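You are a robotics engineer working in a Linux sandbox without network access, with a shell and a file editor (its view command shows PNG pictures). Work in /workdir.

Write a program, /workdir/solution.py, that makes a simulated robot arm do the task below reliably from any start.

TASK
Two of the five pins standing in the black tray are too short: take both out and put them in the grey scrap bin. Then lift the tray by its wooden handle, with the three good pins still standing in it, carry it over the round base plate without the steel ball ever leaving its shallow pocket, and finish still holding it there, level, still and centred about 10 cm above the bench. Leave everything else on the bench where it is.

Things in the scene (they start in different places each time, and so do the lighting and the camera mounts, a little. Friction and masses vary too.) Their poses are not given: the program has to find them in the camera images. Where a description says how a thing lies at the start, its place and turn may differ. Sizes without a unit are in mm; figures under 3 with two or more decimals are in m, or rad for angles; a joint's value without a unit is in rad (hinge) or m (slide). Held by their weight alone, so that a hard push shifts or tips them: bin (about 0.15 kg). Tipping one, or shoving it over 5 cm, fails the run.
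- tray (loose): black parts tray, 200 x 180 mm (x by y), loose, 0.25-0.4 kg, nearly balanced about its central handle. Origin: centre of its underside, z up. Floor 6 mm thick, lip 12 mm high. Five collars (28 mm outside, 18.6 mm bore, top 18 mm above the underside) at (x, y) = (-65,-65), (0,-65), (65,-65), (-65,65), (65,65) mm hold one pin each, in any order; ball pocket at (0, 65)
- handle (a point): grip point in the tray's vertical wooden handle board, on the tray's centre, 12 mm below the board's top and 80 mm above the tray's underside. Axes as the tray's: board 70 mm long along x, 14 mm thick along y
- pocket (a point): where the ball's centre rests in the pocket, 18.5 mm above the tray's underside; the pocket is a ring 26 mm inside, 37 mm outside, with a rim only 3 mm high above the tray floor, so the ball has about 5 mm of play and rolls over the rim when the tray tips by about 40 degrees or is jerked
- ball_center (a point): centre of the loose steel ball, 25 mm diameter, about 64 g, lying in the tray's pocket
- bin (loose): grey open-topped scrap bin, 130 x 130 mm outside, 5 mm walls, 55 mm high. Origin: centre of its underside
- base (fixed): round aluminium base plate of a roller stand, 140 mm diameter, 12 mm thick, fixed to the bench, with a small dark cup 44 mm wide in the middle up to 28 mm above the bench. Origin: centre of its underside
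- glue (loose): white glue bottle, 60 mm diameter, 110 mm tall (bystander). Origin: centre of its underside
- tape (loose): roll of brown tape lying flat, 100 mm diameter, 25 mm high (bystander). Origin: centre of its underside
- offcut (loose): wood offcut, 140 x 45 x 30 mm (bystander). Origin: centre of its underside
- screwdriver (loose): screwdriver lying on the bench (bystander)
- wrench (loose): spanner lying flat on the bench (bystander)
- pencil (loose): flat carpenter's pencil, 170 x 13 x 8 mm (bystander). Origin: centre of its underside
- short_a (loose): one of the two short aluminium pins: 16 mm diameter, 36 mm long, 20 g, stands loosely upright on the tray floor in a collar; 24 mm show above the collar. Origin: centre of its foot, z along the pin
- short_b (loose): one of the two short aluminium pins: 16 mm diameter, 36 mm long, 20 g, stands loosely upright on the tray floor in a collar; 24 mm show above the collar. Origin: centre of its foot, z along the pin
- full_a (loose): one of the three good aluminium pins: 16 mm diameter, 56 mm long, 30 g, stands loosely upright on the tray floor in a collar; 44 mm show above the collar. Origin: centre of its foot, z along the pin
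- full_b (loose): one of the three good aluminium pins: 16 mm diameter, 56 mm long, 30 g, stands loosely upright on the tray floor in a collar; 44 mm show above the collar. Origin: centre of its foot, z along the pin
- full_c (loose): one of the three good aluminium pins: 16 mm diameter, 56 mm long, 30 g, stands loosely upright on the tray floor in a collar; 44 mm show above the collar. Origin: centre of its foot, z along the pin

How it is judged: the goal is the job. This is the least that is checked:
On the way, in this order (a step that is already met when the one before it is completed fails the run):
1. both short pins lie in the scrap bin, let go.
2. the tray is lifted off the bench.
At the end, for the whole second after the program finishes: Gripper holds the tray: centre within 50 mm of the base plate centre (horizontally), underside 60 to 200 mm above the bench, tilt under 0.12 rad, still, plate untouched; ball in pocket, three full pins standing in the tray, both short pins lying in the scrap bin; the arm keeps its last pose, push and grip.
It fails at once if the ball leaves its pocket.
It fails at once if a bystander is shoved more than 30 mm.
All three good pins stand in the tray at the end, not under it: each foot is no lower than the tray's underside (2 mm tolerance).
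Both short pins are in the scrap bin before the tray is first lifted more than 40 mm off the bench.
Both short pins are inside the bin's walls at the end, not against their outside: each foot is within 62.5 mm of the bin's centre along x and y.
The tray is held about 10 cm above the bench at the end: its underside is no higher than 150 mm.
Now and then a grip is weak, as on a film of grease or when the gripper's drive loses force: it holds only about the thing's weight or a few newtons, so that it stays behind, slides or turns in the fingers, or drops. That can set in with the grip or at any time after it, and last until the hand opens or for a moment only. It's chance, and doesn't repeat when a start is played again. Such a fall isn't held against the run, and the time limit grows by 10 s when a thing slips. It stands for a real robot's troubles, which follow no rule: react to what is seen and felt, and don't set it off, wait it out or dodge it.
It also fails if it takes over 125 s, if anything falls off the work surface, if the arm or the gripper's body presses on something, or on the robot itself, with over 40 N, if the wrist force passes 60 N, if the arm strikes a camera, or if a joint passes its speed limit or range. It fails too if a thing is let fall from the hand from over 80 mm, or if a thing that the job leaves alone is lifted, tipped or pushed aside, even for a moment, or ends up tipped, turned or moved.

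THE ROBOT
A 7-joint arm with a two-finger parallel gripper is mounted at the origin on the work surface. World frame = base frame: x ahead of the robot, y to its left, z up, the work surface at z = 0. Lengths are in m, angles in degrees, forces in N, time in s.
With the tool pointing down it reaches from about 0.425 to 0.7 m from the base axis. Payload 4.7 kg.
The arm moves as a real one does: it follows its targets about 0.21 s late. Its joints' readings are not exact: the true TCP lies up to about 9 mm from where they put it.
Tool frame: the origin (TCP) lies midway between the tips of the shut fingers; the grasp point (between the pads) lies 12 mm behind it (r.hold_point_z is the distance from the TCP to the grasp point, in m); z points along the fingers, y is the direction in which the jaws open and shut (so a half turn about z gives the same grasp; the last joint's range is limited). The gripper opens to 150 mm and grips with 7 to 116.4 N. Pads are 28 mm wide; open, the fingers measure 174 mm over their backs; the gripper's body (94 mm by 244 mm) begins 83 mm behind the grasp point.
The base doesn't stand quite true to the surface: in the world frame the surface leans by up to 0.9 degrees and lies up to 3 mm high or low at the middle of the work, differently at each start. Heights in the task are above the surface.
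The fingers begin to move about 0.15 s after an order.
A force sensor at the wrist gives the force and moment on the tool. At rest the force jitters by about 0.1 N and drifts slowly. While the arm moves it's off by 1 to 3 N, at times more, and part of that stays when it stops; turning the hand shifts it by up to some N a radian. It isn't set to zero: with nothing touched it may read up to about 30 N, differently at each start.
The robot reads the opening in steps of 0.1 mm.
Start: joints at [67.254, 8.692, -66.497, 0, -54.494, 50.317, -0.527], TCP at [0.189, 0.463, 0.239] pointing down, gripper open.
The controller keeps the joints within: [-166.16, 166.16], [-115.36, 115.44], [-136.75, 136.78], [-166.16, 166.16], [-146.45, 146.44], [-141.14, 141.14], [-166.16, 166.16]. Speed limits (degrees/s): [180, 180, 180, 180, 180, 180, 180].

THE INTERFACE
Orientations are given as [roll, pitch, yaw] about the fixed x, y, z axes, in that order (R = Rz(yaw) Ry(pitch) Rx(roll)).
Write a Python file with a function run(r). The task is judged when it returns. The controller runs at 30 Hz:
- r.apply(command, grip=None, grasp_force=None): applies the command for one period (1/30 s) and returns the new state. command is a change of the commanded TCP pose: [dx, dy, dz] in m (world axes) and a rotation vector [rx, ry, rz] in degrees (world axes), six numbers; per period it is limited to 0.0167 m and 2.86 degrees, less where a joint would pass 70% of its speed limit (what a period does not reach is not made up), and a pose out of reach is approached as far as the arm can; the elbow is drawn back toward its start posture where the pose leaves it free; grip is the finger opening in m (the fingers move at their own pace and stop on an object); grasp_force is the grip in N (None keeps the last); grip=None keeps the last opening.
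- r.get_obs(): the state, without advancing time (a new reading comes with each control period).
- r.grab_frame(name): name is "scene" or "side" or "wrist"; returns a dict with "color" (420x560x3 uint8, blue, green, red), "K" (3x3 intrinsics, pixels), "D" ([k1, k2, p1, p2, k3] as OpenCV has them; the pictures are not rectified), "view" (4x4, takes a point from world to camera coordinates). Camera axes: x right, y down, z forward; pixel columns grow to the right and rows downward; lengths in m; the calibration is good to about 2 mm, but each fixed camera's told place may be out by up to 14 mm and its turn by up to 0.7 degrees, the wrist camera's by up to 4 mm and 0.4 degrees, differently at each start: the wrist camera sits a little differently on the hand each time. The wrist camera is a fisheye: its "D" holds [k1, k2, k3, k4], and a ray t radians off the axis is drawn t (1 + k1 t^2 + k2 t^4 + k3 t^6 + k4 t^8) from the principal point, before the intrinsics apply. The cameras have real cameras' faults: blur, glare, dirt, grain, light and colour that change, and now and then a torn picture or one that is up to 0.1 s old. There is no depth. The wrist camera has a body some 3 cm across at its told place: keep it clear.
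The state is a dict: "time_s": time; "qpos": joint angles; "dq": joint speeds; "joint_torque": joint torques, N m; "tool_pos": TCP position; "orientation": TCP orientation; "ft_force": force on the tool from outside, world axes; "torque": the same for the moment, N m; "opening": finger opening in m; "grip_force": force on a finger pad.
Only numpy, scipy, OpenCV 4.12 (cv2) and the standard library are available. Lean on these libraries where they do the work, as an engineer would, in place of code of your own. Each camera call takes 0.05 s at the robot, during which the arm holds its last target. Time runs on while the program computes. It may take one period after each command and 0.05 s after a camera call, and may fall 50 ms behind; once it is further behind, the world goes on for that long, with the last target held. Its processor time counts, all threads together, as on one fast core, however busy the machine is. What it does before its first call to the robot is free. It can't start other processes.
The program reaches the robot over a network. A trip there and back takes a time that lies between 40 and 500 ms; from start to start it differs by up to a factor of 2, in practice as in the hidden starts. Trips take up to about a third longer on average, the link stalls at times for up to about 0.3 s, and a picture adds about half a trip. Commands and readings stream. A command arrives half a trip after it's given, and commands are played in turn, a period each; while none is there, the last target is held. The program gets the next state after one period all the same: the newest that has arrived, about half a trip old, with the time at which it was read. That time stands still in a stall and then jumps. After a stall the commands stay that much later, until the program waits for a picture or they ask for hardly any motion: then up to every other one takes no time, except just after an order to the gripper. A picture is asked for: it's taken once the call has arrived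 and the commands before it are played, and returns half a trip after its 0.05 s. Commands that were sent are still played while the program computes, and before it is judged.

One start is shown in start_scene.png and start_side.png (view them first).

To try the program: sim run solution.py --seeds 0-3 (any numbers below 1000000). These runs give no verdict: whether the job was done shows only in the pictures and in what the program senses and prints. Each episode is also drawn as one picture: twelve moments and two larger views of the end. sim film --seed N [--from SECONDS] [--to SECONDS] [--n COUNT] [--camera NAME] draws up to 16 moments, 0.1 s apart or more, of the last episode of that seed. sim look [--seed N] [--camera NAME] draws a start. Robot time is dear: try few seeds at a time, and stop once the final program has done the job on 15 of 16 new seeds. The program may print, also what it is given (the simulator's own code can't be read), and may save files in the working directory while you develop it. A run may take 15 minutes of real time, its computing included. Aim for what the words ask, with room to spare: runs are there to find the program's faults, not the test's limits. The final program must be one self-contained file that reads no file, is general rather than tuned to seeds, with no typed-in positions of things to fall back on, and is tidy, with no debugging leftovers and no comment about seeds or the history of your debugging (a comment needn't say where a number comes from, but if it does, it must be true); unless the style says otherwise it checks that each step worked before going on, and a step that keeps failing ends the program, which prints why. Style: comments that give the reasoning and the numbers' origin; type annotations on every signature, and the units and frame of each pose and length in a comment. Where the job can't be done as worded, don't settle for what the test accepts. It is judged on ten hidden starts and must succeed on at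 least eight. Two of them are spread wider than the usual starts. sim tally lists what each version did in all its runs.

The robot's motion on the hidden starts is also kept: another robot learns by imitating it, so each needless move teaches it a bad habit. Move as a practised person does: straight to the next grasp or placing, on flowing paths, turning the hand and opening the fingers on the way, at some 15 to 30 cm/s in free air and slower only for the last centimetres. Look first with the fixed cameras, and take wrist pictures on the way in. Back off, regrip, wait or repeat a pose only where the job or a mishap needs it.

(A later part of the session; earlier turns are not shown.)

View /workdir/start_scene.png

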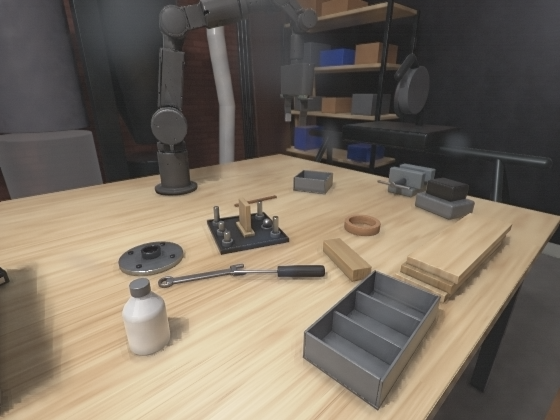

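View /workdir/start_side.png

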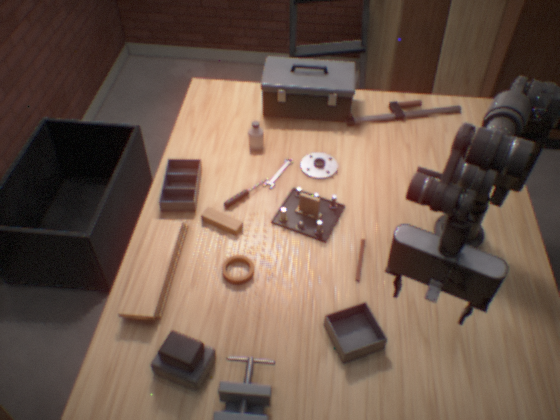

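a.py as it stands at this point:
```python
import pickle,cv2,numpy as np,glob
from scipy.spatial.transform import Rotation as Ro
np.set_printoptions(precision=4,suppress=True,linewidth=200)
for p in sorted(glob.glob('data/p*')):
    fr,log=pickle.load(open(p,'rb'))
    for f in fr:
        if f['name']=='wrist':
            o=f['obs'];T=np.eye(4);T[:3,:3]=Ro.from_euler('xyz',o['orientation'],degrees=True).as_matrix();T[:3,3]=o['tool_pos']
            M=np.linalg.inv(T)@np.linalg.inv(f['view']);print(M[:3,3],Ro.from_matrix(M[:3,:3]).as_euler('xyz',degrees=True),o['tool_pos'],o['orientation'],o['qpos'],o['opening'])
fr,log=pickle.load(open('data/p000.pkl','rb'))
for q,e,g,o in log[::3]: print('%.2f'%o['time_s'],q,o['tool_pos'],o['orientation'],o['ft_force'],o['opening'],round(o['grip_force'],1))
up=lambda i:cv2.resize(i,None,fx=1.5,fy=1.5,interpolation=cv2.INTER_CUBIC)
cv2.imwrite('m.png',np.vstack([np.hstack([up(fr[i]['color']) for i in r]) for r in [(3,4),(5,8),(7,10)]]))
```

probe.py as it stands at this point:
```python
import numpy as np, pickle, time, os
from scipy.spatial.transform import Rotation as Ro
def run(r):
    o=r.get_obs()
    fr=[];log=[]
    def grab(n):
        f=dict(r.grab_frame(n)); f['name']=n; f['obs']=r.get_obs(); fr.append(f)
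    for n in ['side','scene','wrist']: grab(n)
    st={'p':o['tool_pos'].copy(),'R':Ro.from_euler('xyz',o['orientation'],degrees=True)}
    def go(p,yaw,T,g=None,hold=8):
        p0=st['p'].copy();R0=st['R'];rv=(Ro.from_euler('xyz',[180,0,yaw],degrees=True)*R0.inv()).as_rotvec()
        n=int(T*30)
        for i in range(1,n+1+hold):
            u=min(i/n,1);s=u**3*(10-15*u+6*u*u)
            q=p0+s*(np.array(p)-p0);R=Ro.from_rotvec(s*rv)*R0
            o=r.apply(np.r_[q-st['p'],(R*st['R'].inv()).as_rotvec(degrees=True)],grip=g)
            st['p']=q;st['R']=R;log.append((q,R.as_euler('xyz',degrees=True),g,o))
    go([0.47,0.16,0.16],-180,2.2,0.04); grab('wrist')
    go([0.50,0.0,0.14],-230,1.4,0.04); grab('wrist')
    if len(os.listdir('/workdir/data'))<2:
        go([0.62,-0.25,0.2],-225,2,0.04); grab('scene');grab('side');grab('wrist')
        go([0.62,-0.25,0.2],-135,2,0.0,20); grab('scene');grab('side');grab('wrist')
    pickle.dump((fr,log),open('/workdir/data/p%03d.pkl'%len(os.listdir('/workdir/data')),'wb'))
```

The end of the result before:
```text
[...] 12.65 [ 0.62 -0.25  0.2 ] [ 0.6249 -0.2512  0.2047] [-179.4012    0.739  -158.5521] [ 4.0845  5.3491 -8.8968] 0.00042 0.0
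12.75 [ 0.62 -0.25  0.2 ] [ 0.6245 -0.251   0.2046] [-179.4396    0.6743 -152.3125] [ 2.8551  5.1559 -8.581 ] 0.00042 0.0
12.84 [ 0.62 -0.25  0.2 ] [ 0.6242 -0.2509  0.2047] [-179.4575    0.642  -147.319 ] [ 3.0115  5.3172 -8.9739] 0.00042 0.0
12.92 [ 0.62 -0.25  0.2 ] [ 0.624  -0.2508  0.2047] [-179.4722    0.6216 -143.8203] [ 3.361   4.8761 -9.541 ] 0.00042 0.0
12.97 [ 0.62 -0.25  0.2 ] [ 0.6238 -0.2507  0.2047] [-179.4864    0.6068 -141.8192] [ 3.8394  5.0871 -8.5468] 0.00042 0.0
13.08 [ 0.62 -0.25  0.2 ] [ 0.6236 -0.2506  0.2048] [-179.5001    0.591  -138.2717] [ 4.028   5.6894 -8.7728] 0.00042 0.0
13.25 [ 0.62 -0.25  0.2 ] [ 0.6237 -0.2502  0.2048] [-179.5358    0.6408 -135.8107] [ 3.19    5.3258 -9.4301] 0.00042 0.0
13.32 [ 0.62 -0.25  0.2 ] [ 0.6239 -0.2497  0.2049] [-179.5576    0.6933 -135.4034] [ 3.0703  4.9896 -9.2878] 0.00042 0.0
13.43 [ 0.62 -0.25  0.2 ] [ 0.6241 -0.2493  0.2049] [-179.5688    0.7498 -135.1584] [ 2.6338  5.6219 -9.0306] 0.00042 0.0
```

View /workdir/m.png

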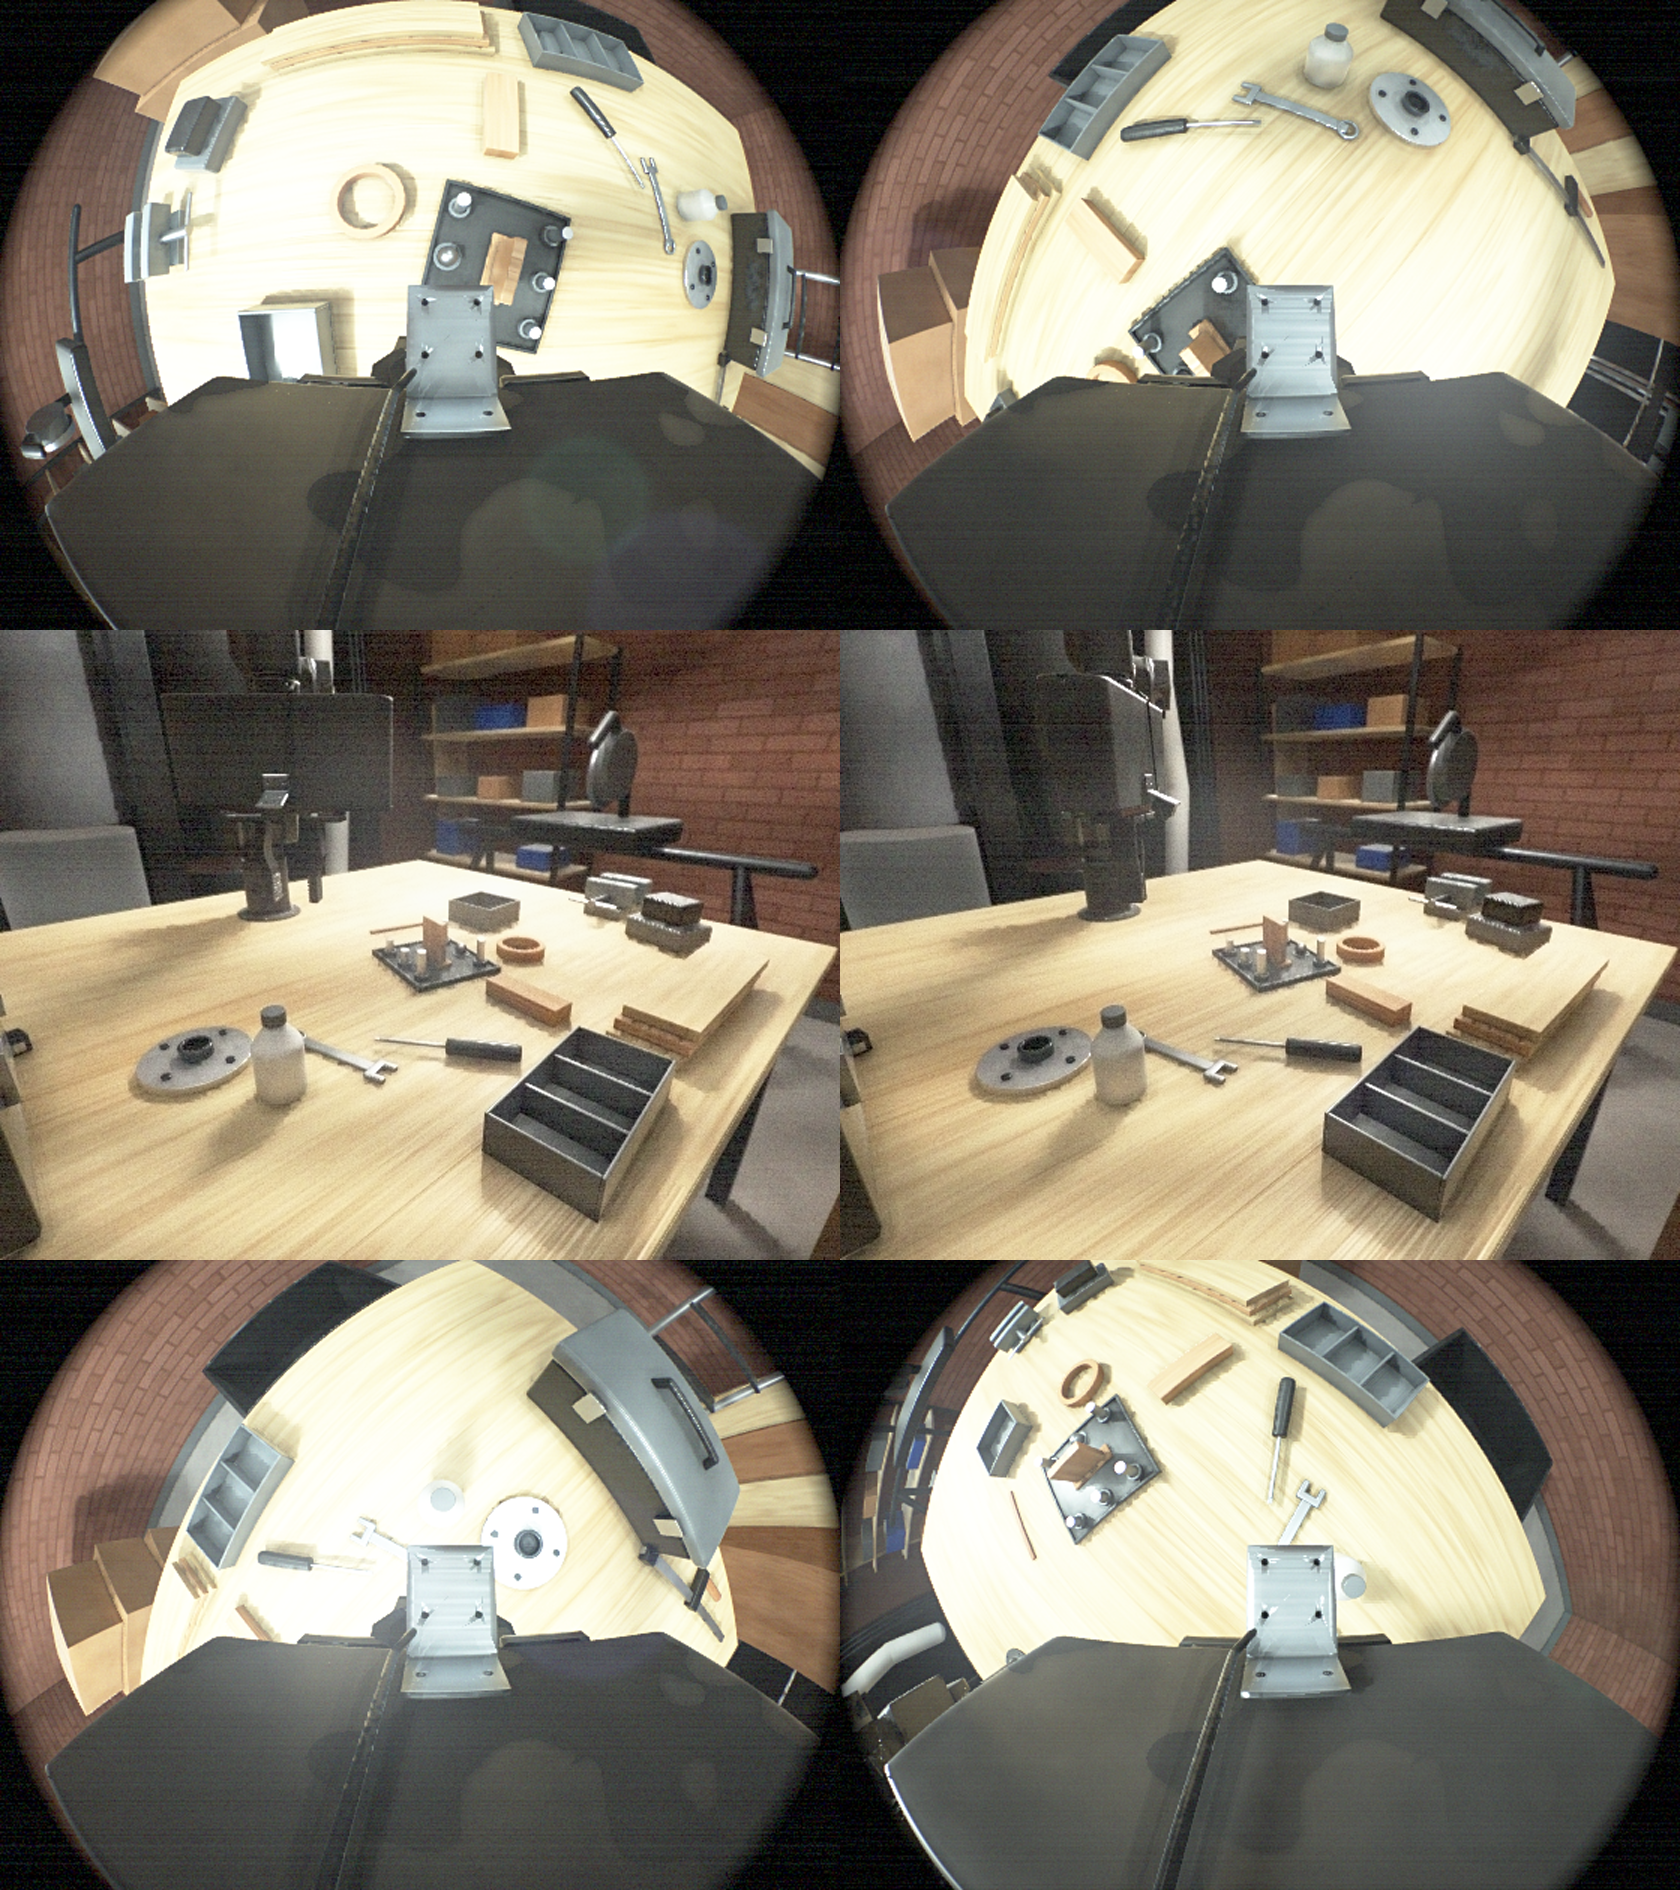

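```bash
cd /workdir; python - <<'E'
s=open('probe.py').read()
a=s.index("    go([0.47");b=s.index("    pickle.dump")
s=s[:a]+"    go([0.45,0.17,0.15],-195,2.0,0.04); grab('wrist')\n    go([0.47,-0.16,0.14],-150,1.8,0.04); grab('wrist')\n"+s[b:]
s=s.replace("'/workdir/data/p%03d.pkl'%len(os.listdir('/workdir/data'))","'/workdir/data/p%d.pkl'%time.time_ns()")
open('probe.py','w').write(s)
E
sim run probe.py --seeds 5-16 | grep -v drawn; ls data
cat > a.py <<'E'
import pickle,cv2,numpy as np,glob
ims=[]
for p in sorted(glob.glob('data/p*'))[2:]:
    fr,log=pickle.load(open(p,'rb'))
    ims+=[cv2.resize(fr[i]['color'][60:270,180:420],None,fx=2,fy=2,interpolation=cv2.INTER_CUBIC) for i in (3,4)]
cv2.imwrite('m.png',np.vstack([np.hstack(ims[i:i+4]) for i in range(0,12,4)]))
cv2.imwrite('m2.png',np.vstack([np.hstack(ims[i:i+4]) for i in range(12,24,4)]))
fr,log=pickle.load(open('data/p001.pkl','rb'))
a=[cv2.resize((255*(fr[i]['color'][20:220,c:c+200]/255)**.6).astype('uint8'),None,fx=4,fy=4,interpolation=cv2.INTER_CUBIC) for i,c in ((5,90),(8,90))]
cv2.imwrite('m3.png',np.hstack(a))
E
python a.py
```

View /workdir/m.png

View /workdir/m2.png

View /workdir/m3.png

```text
seed 5: ran (8.15 s)
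  peaks (forces smoothed over 0.04 s; joint_speed as a share of its limit): {'wrist_N': 2.43, 'joint_speed': 0.49}
seed 6: ran (7.42 s)
  peaks (forces smoothed over 0.04 s; joint_speed as a share of its limit): {'wrist_N': 4.98, 'joint_speed': 0.5}
seed 7: ran (7.72 s)
  peaks (forces smoothed over 0.04 s; joint_speed as a share of its limit): {'wrist_N': 4.99, 'joint_speed': 0.5}
seed 8: ran (7.94 s)
  peaks (forces smoothed over 0.04 s; joint_speed as a share of its limit): {'wrist_N': 10.72, 'joint_speed': 0.47}
seed 9: ran (8.49 s)
  peaks (forces smoothed over 0.04 s; joint_speed as a share of its limit): {'wrist_N': 4.81, 'joint_speed': 0.49}
seed 10: ran (8.22 s)
  peaks (forces smoothed over 0.04 s; joint_speed as a share of its limit): {'wrist_N': 8.29, 'joint_speed': 0.49}
seed 11: ran (7.96 s)
  peaks (forces smoothed over 0.04 s; joint_speed as a share of its limit): {'wrist_N': 3.26, 'joint_speed': 0.49}
seed 12: ran (8.59 s)
  peaks (forces smoothed over 0.04 s; joint_speed as a share of its limit): {'wrist_N': 6.62, 'joint_speed': 0.5}
seed 13: ran (7.92 s)
  peaks (forces smoothed over 0.04 s; joint_speed as a share of its limit): {'wrist_N': 3.53, 'joint_speed': 0.49}
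seed 14: ran (7.84 s)
  peaks (forces smoothed over 0.04 s; joint_speed as a share of its limit): {'wrist_N': 3.23, 'joint_speed': 0.47}
seed 15: ran (7.73 s)
  peaks (forces smoothed over 0.04 s; joint_speed as a share of its limit): {'wrist_N': 2.73, 'joint_speed': 0.49}
seed 16: ran (8.28 s)
  peaks (forces smoothed over 0.04 s; joint_speed as a share of its limit): {'wrist_N': 3.3, 'joint_speed': 0.49}
12 run
p000.pkl
p001.pkl
p1799214312403706135.pkl
p1799214313048508266.pkl
p1799214313288062592.pkl
p1799214314495292610.pkl
p1799214324545464001.pkl
p1799214325270168018.pkl
p1799214325612418097.pkl
p1799214327572512471.pkl
p1799214335356435907.pkl
p1799214336510618698.pkl
p1799214338016630968.pkl
p1799214340760834934.pkl
```

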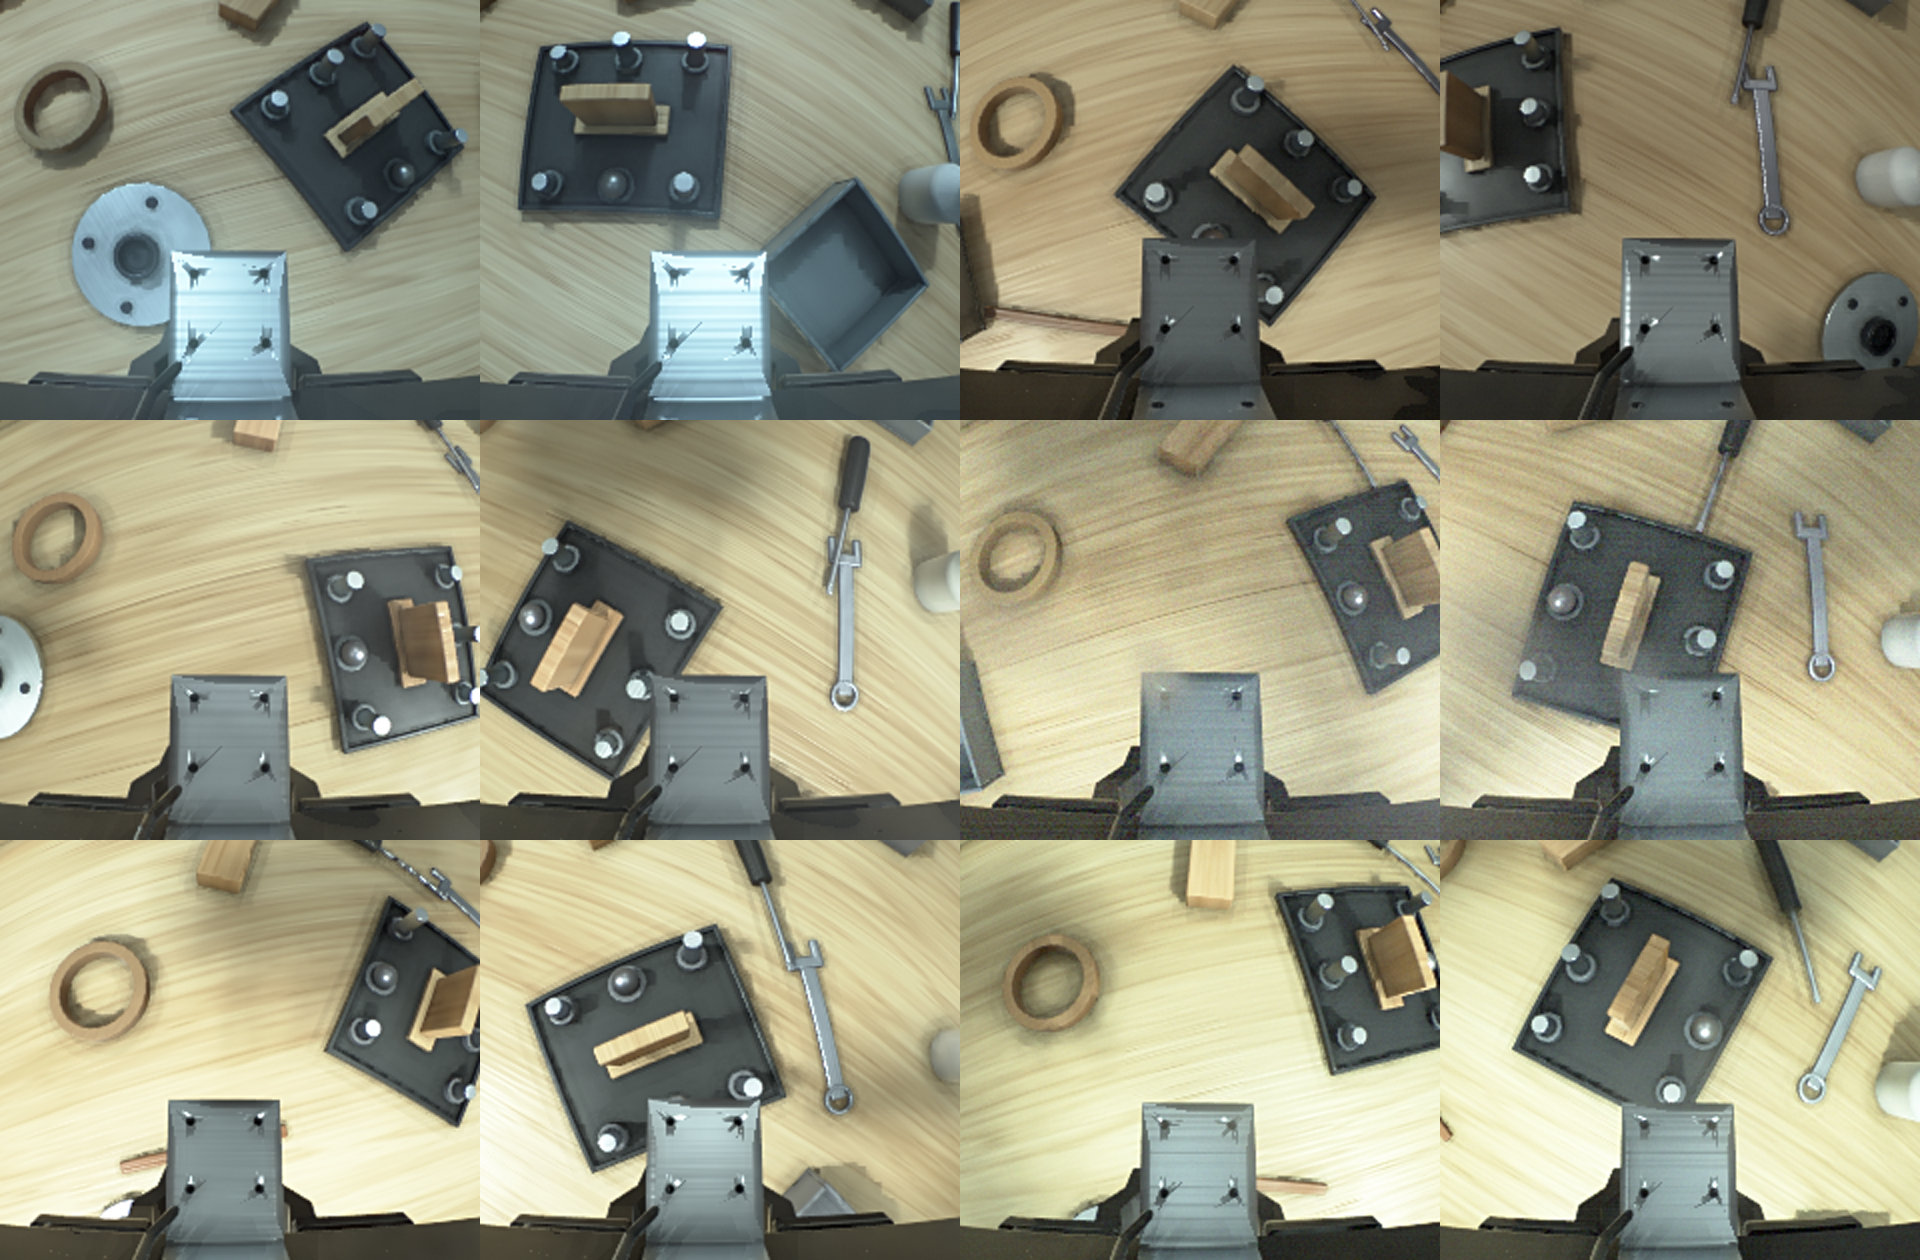

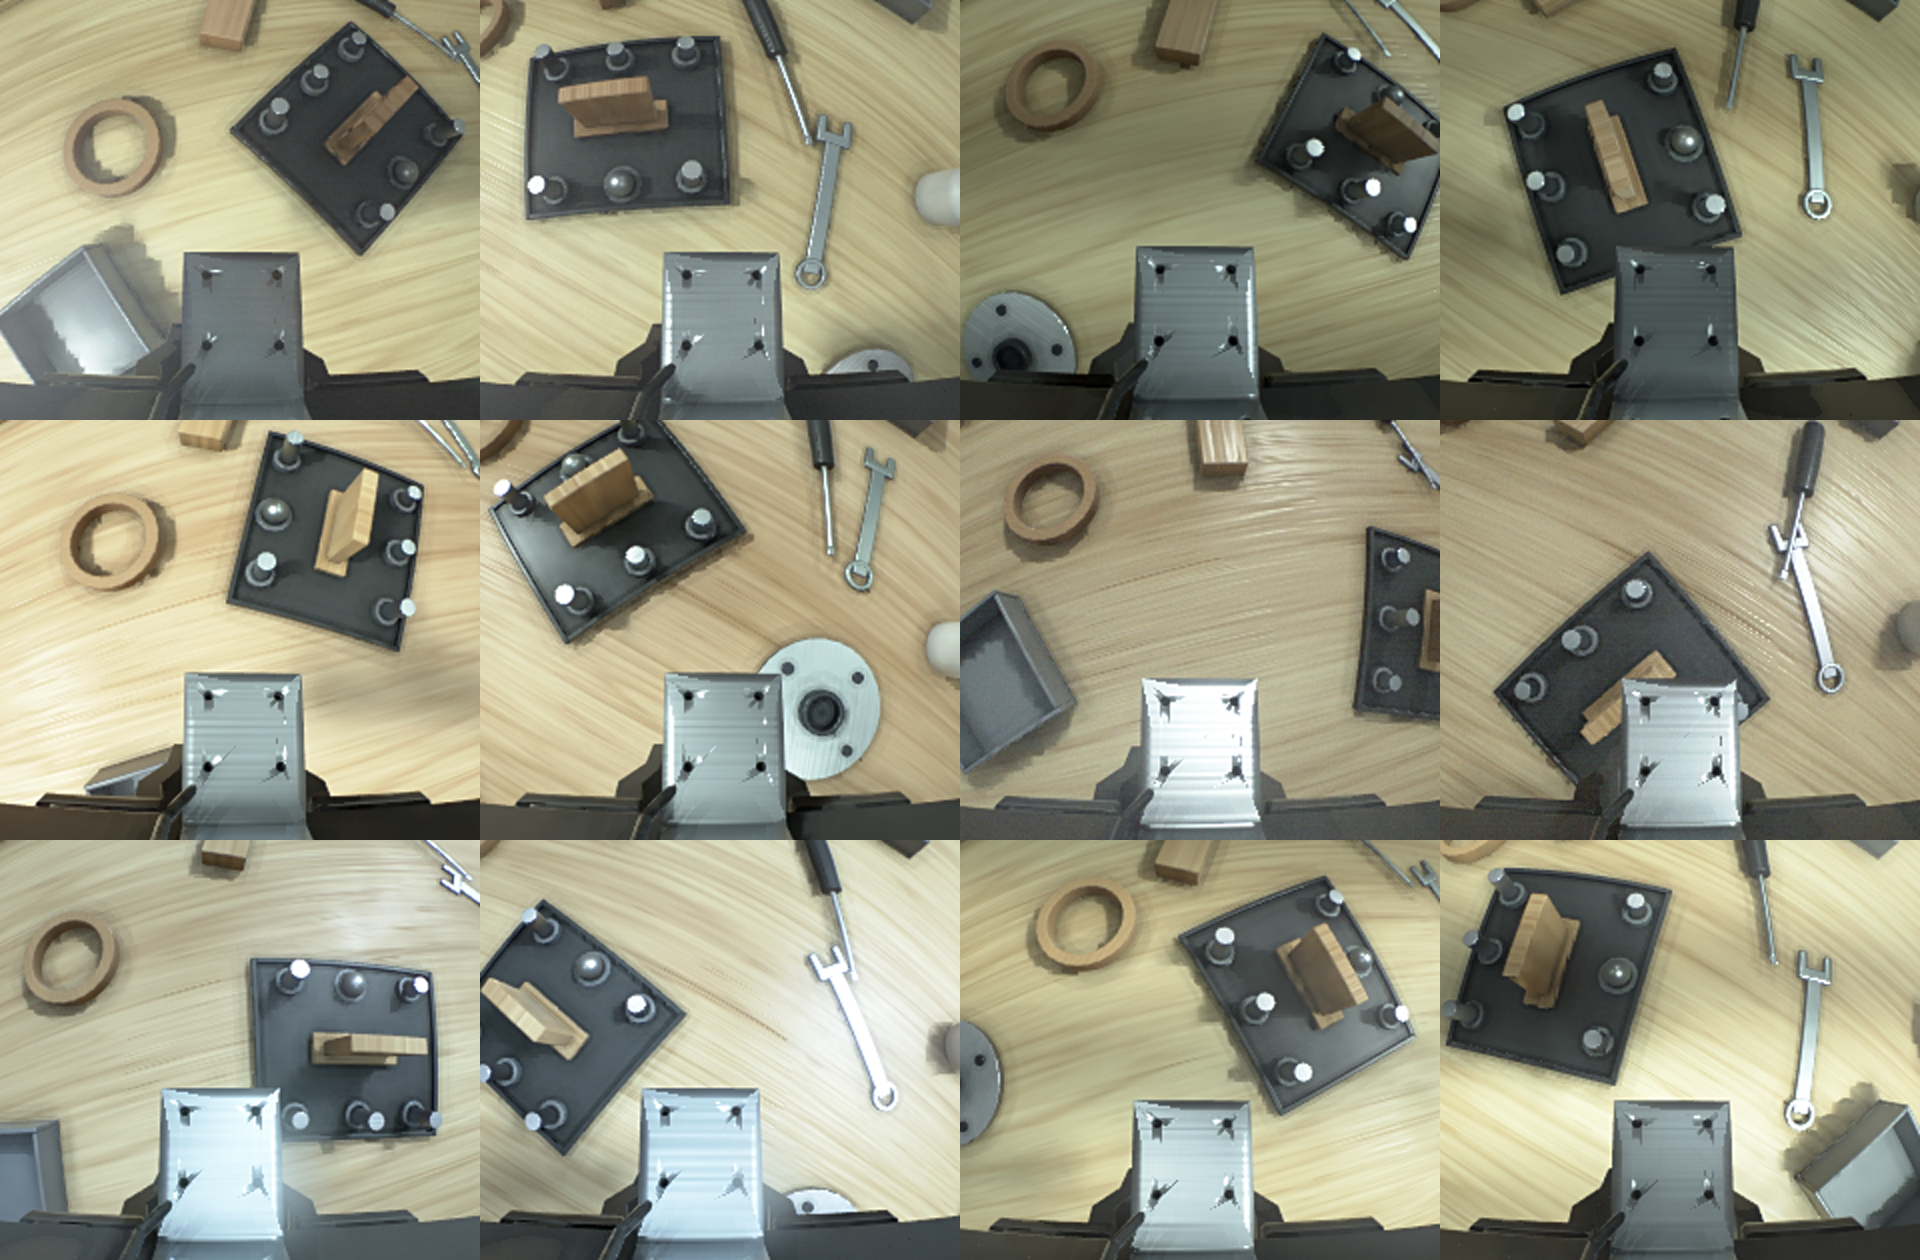

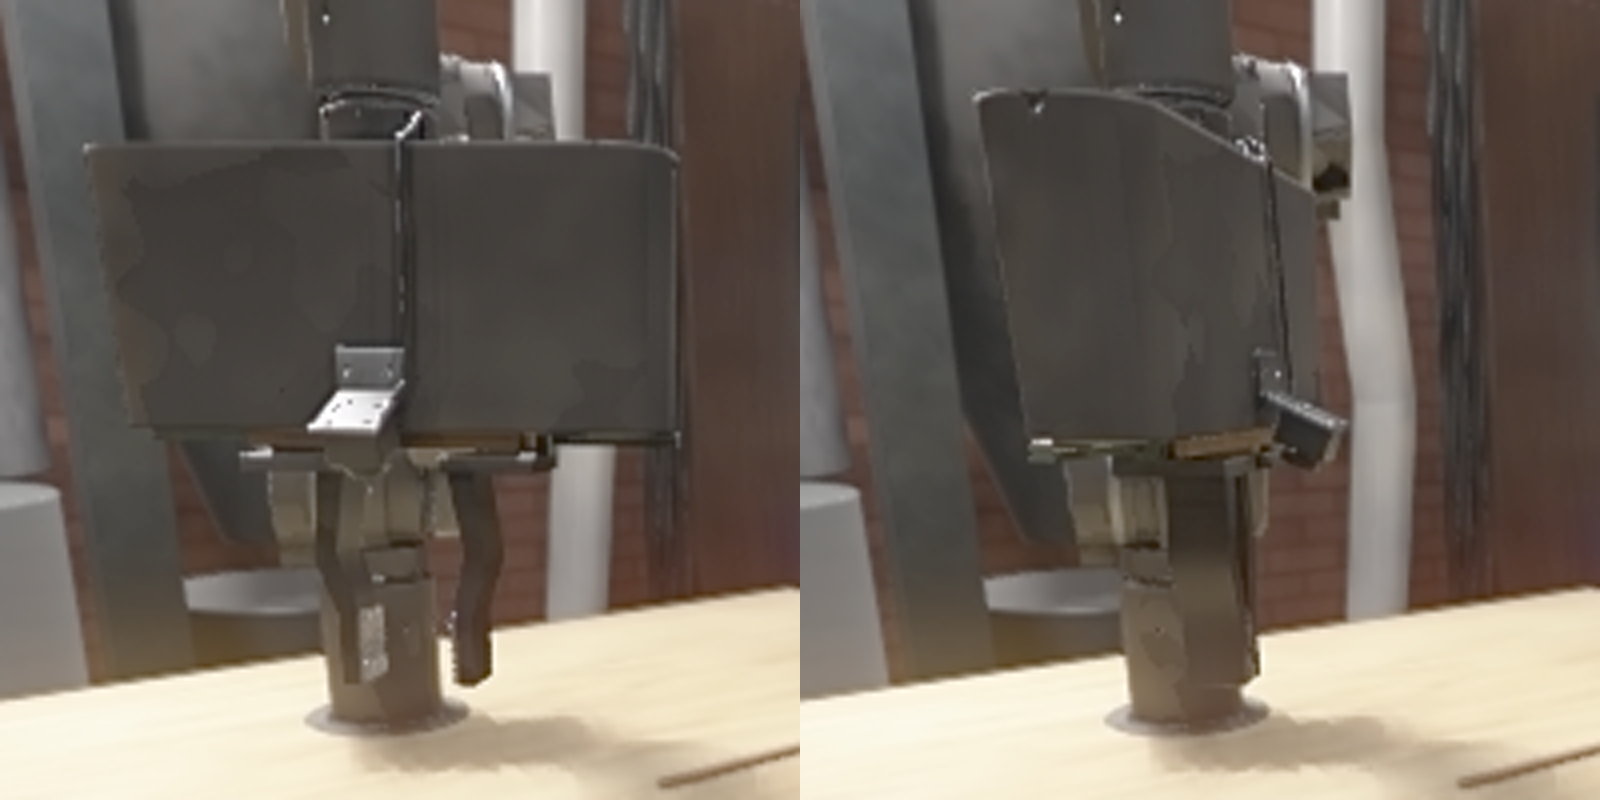

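```bash
cd /workdir; cat > a.py <<'E'
import pickle,cv2,numpy as np,glob
ims=[cv2.imread('pics/look_%d.png'%i) for i in (3,5,6,8,12,13)]
out=[]
for im in ims:
    im=im[90:380,150:450]
    f=np.log(cv2.GaussianBlur(im.astype('f4'),(0,0),.8)+12)
    L=f.mean(2);C=f[...,0]-f[...,2]
    def bg(a,lo,hi):
        u=np.clip((a-lo)/(hi-lo)*255,0,255).astype('uint8');return cv2.medianBlur(u,121)/255*(hi-lo)+lo
    c=(C-bg(C,-2,1));l=L-bg(L,2,6)
    out.append(np.hstack([im]+[cv2.cvtColor(np.clip(x*255,0,255).astype('uint8'),8) for x in (c/.8+.2,l/2.5+.7)]))
cv2.imwrite('m.png',np.vstack([np.hstack(out[i:i+2]) for i in (0,2,4)]))
o=[]
for p in sorted(glob.glob('data/p*'))[:12]:
    fr,log=pickle.load(open(p,'rb'))
    o.append(cv2.resize((255*(fr[2]['color'][205:270,190:390]/255)**.7).astype('uint8'),None,fx=4.5,fy=4.5,interpolation=cv2.INTER_CUBIC))
cv2.imwrite('m2.png',np.vstack([np.hstack(o[i:i+2]) for i in range(0,12,2)]))
E
python a.py
```

View /workdir/m.png

View /workdir/m2.png

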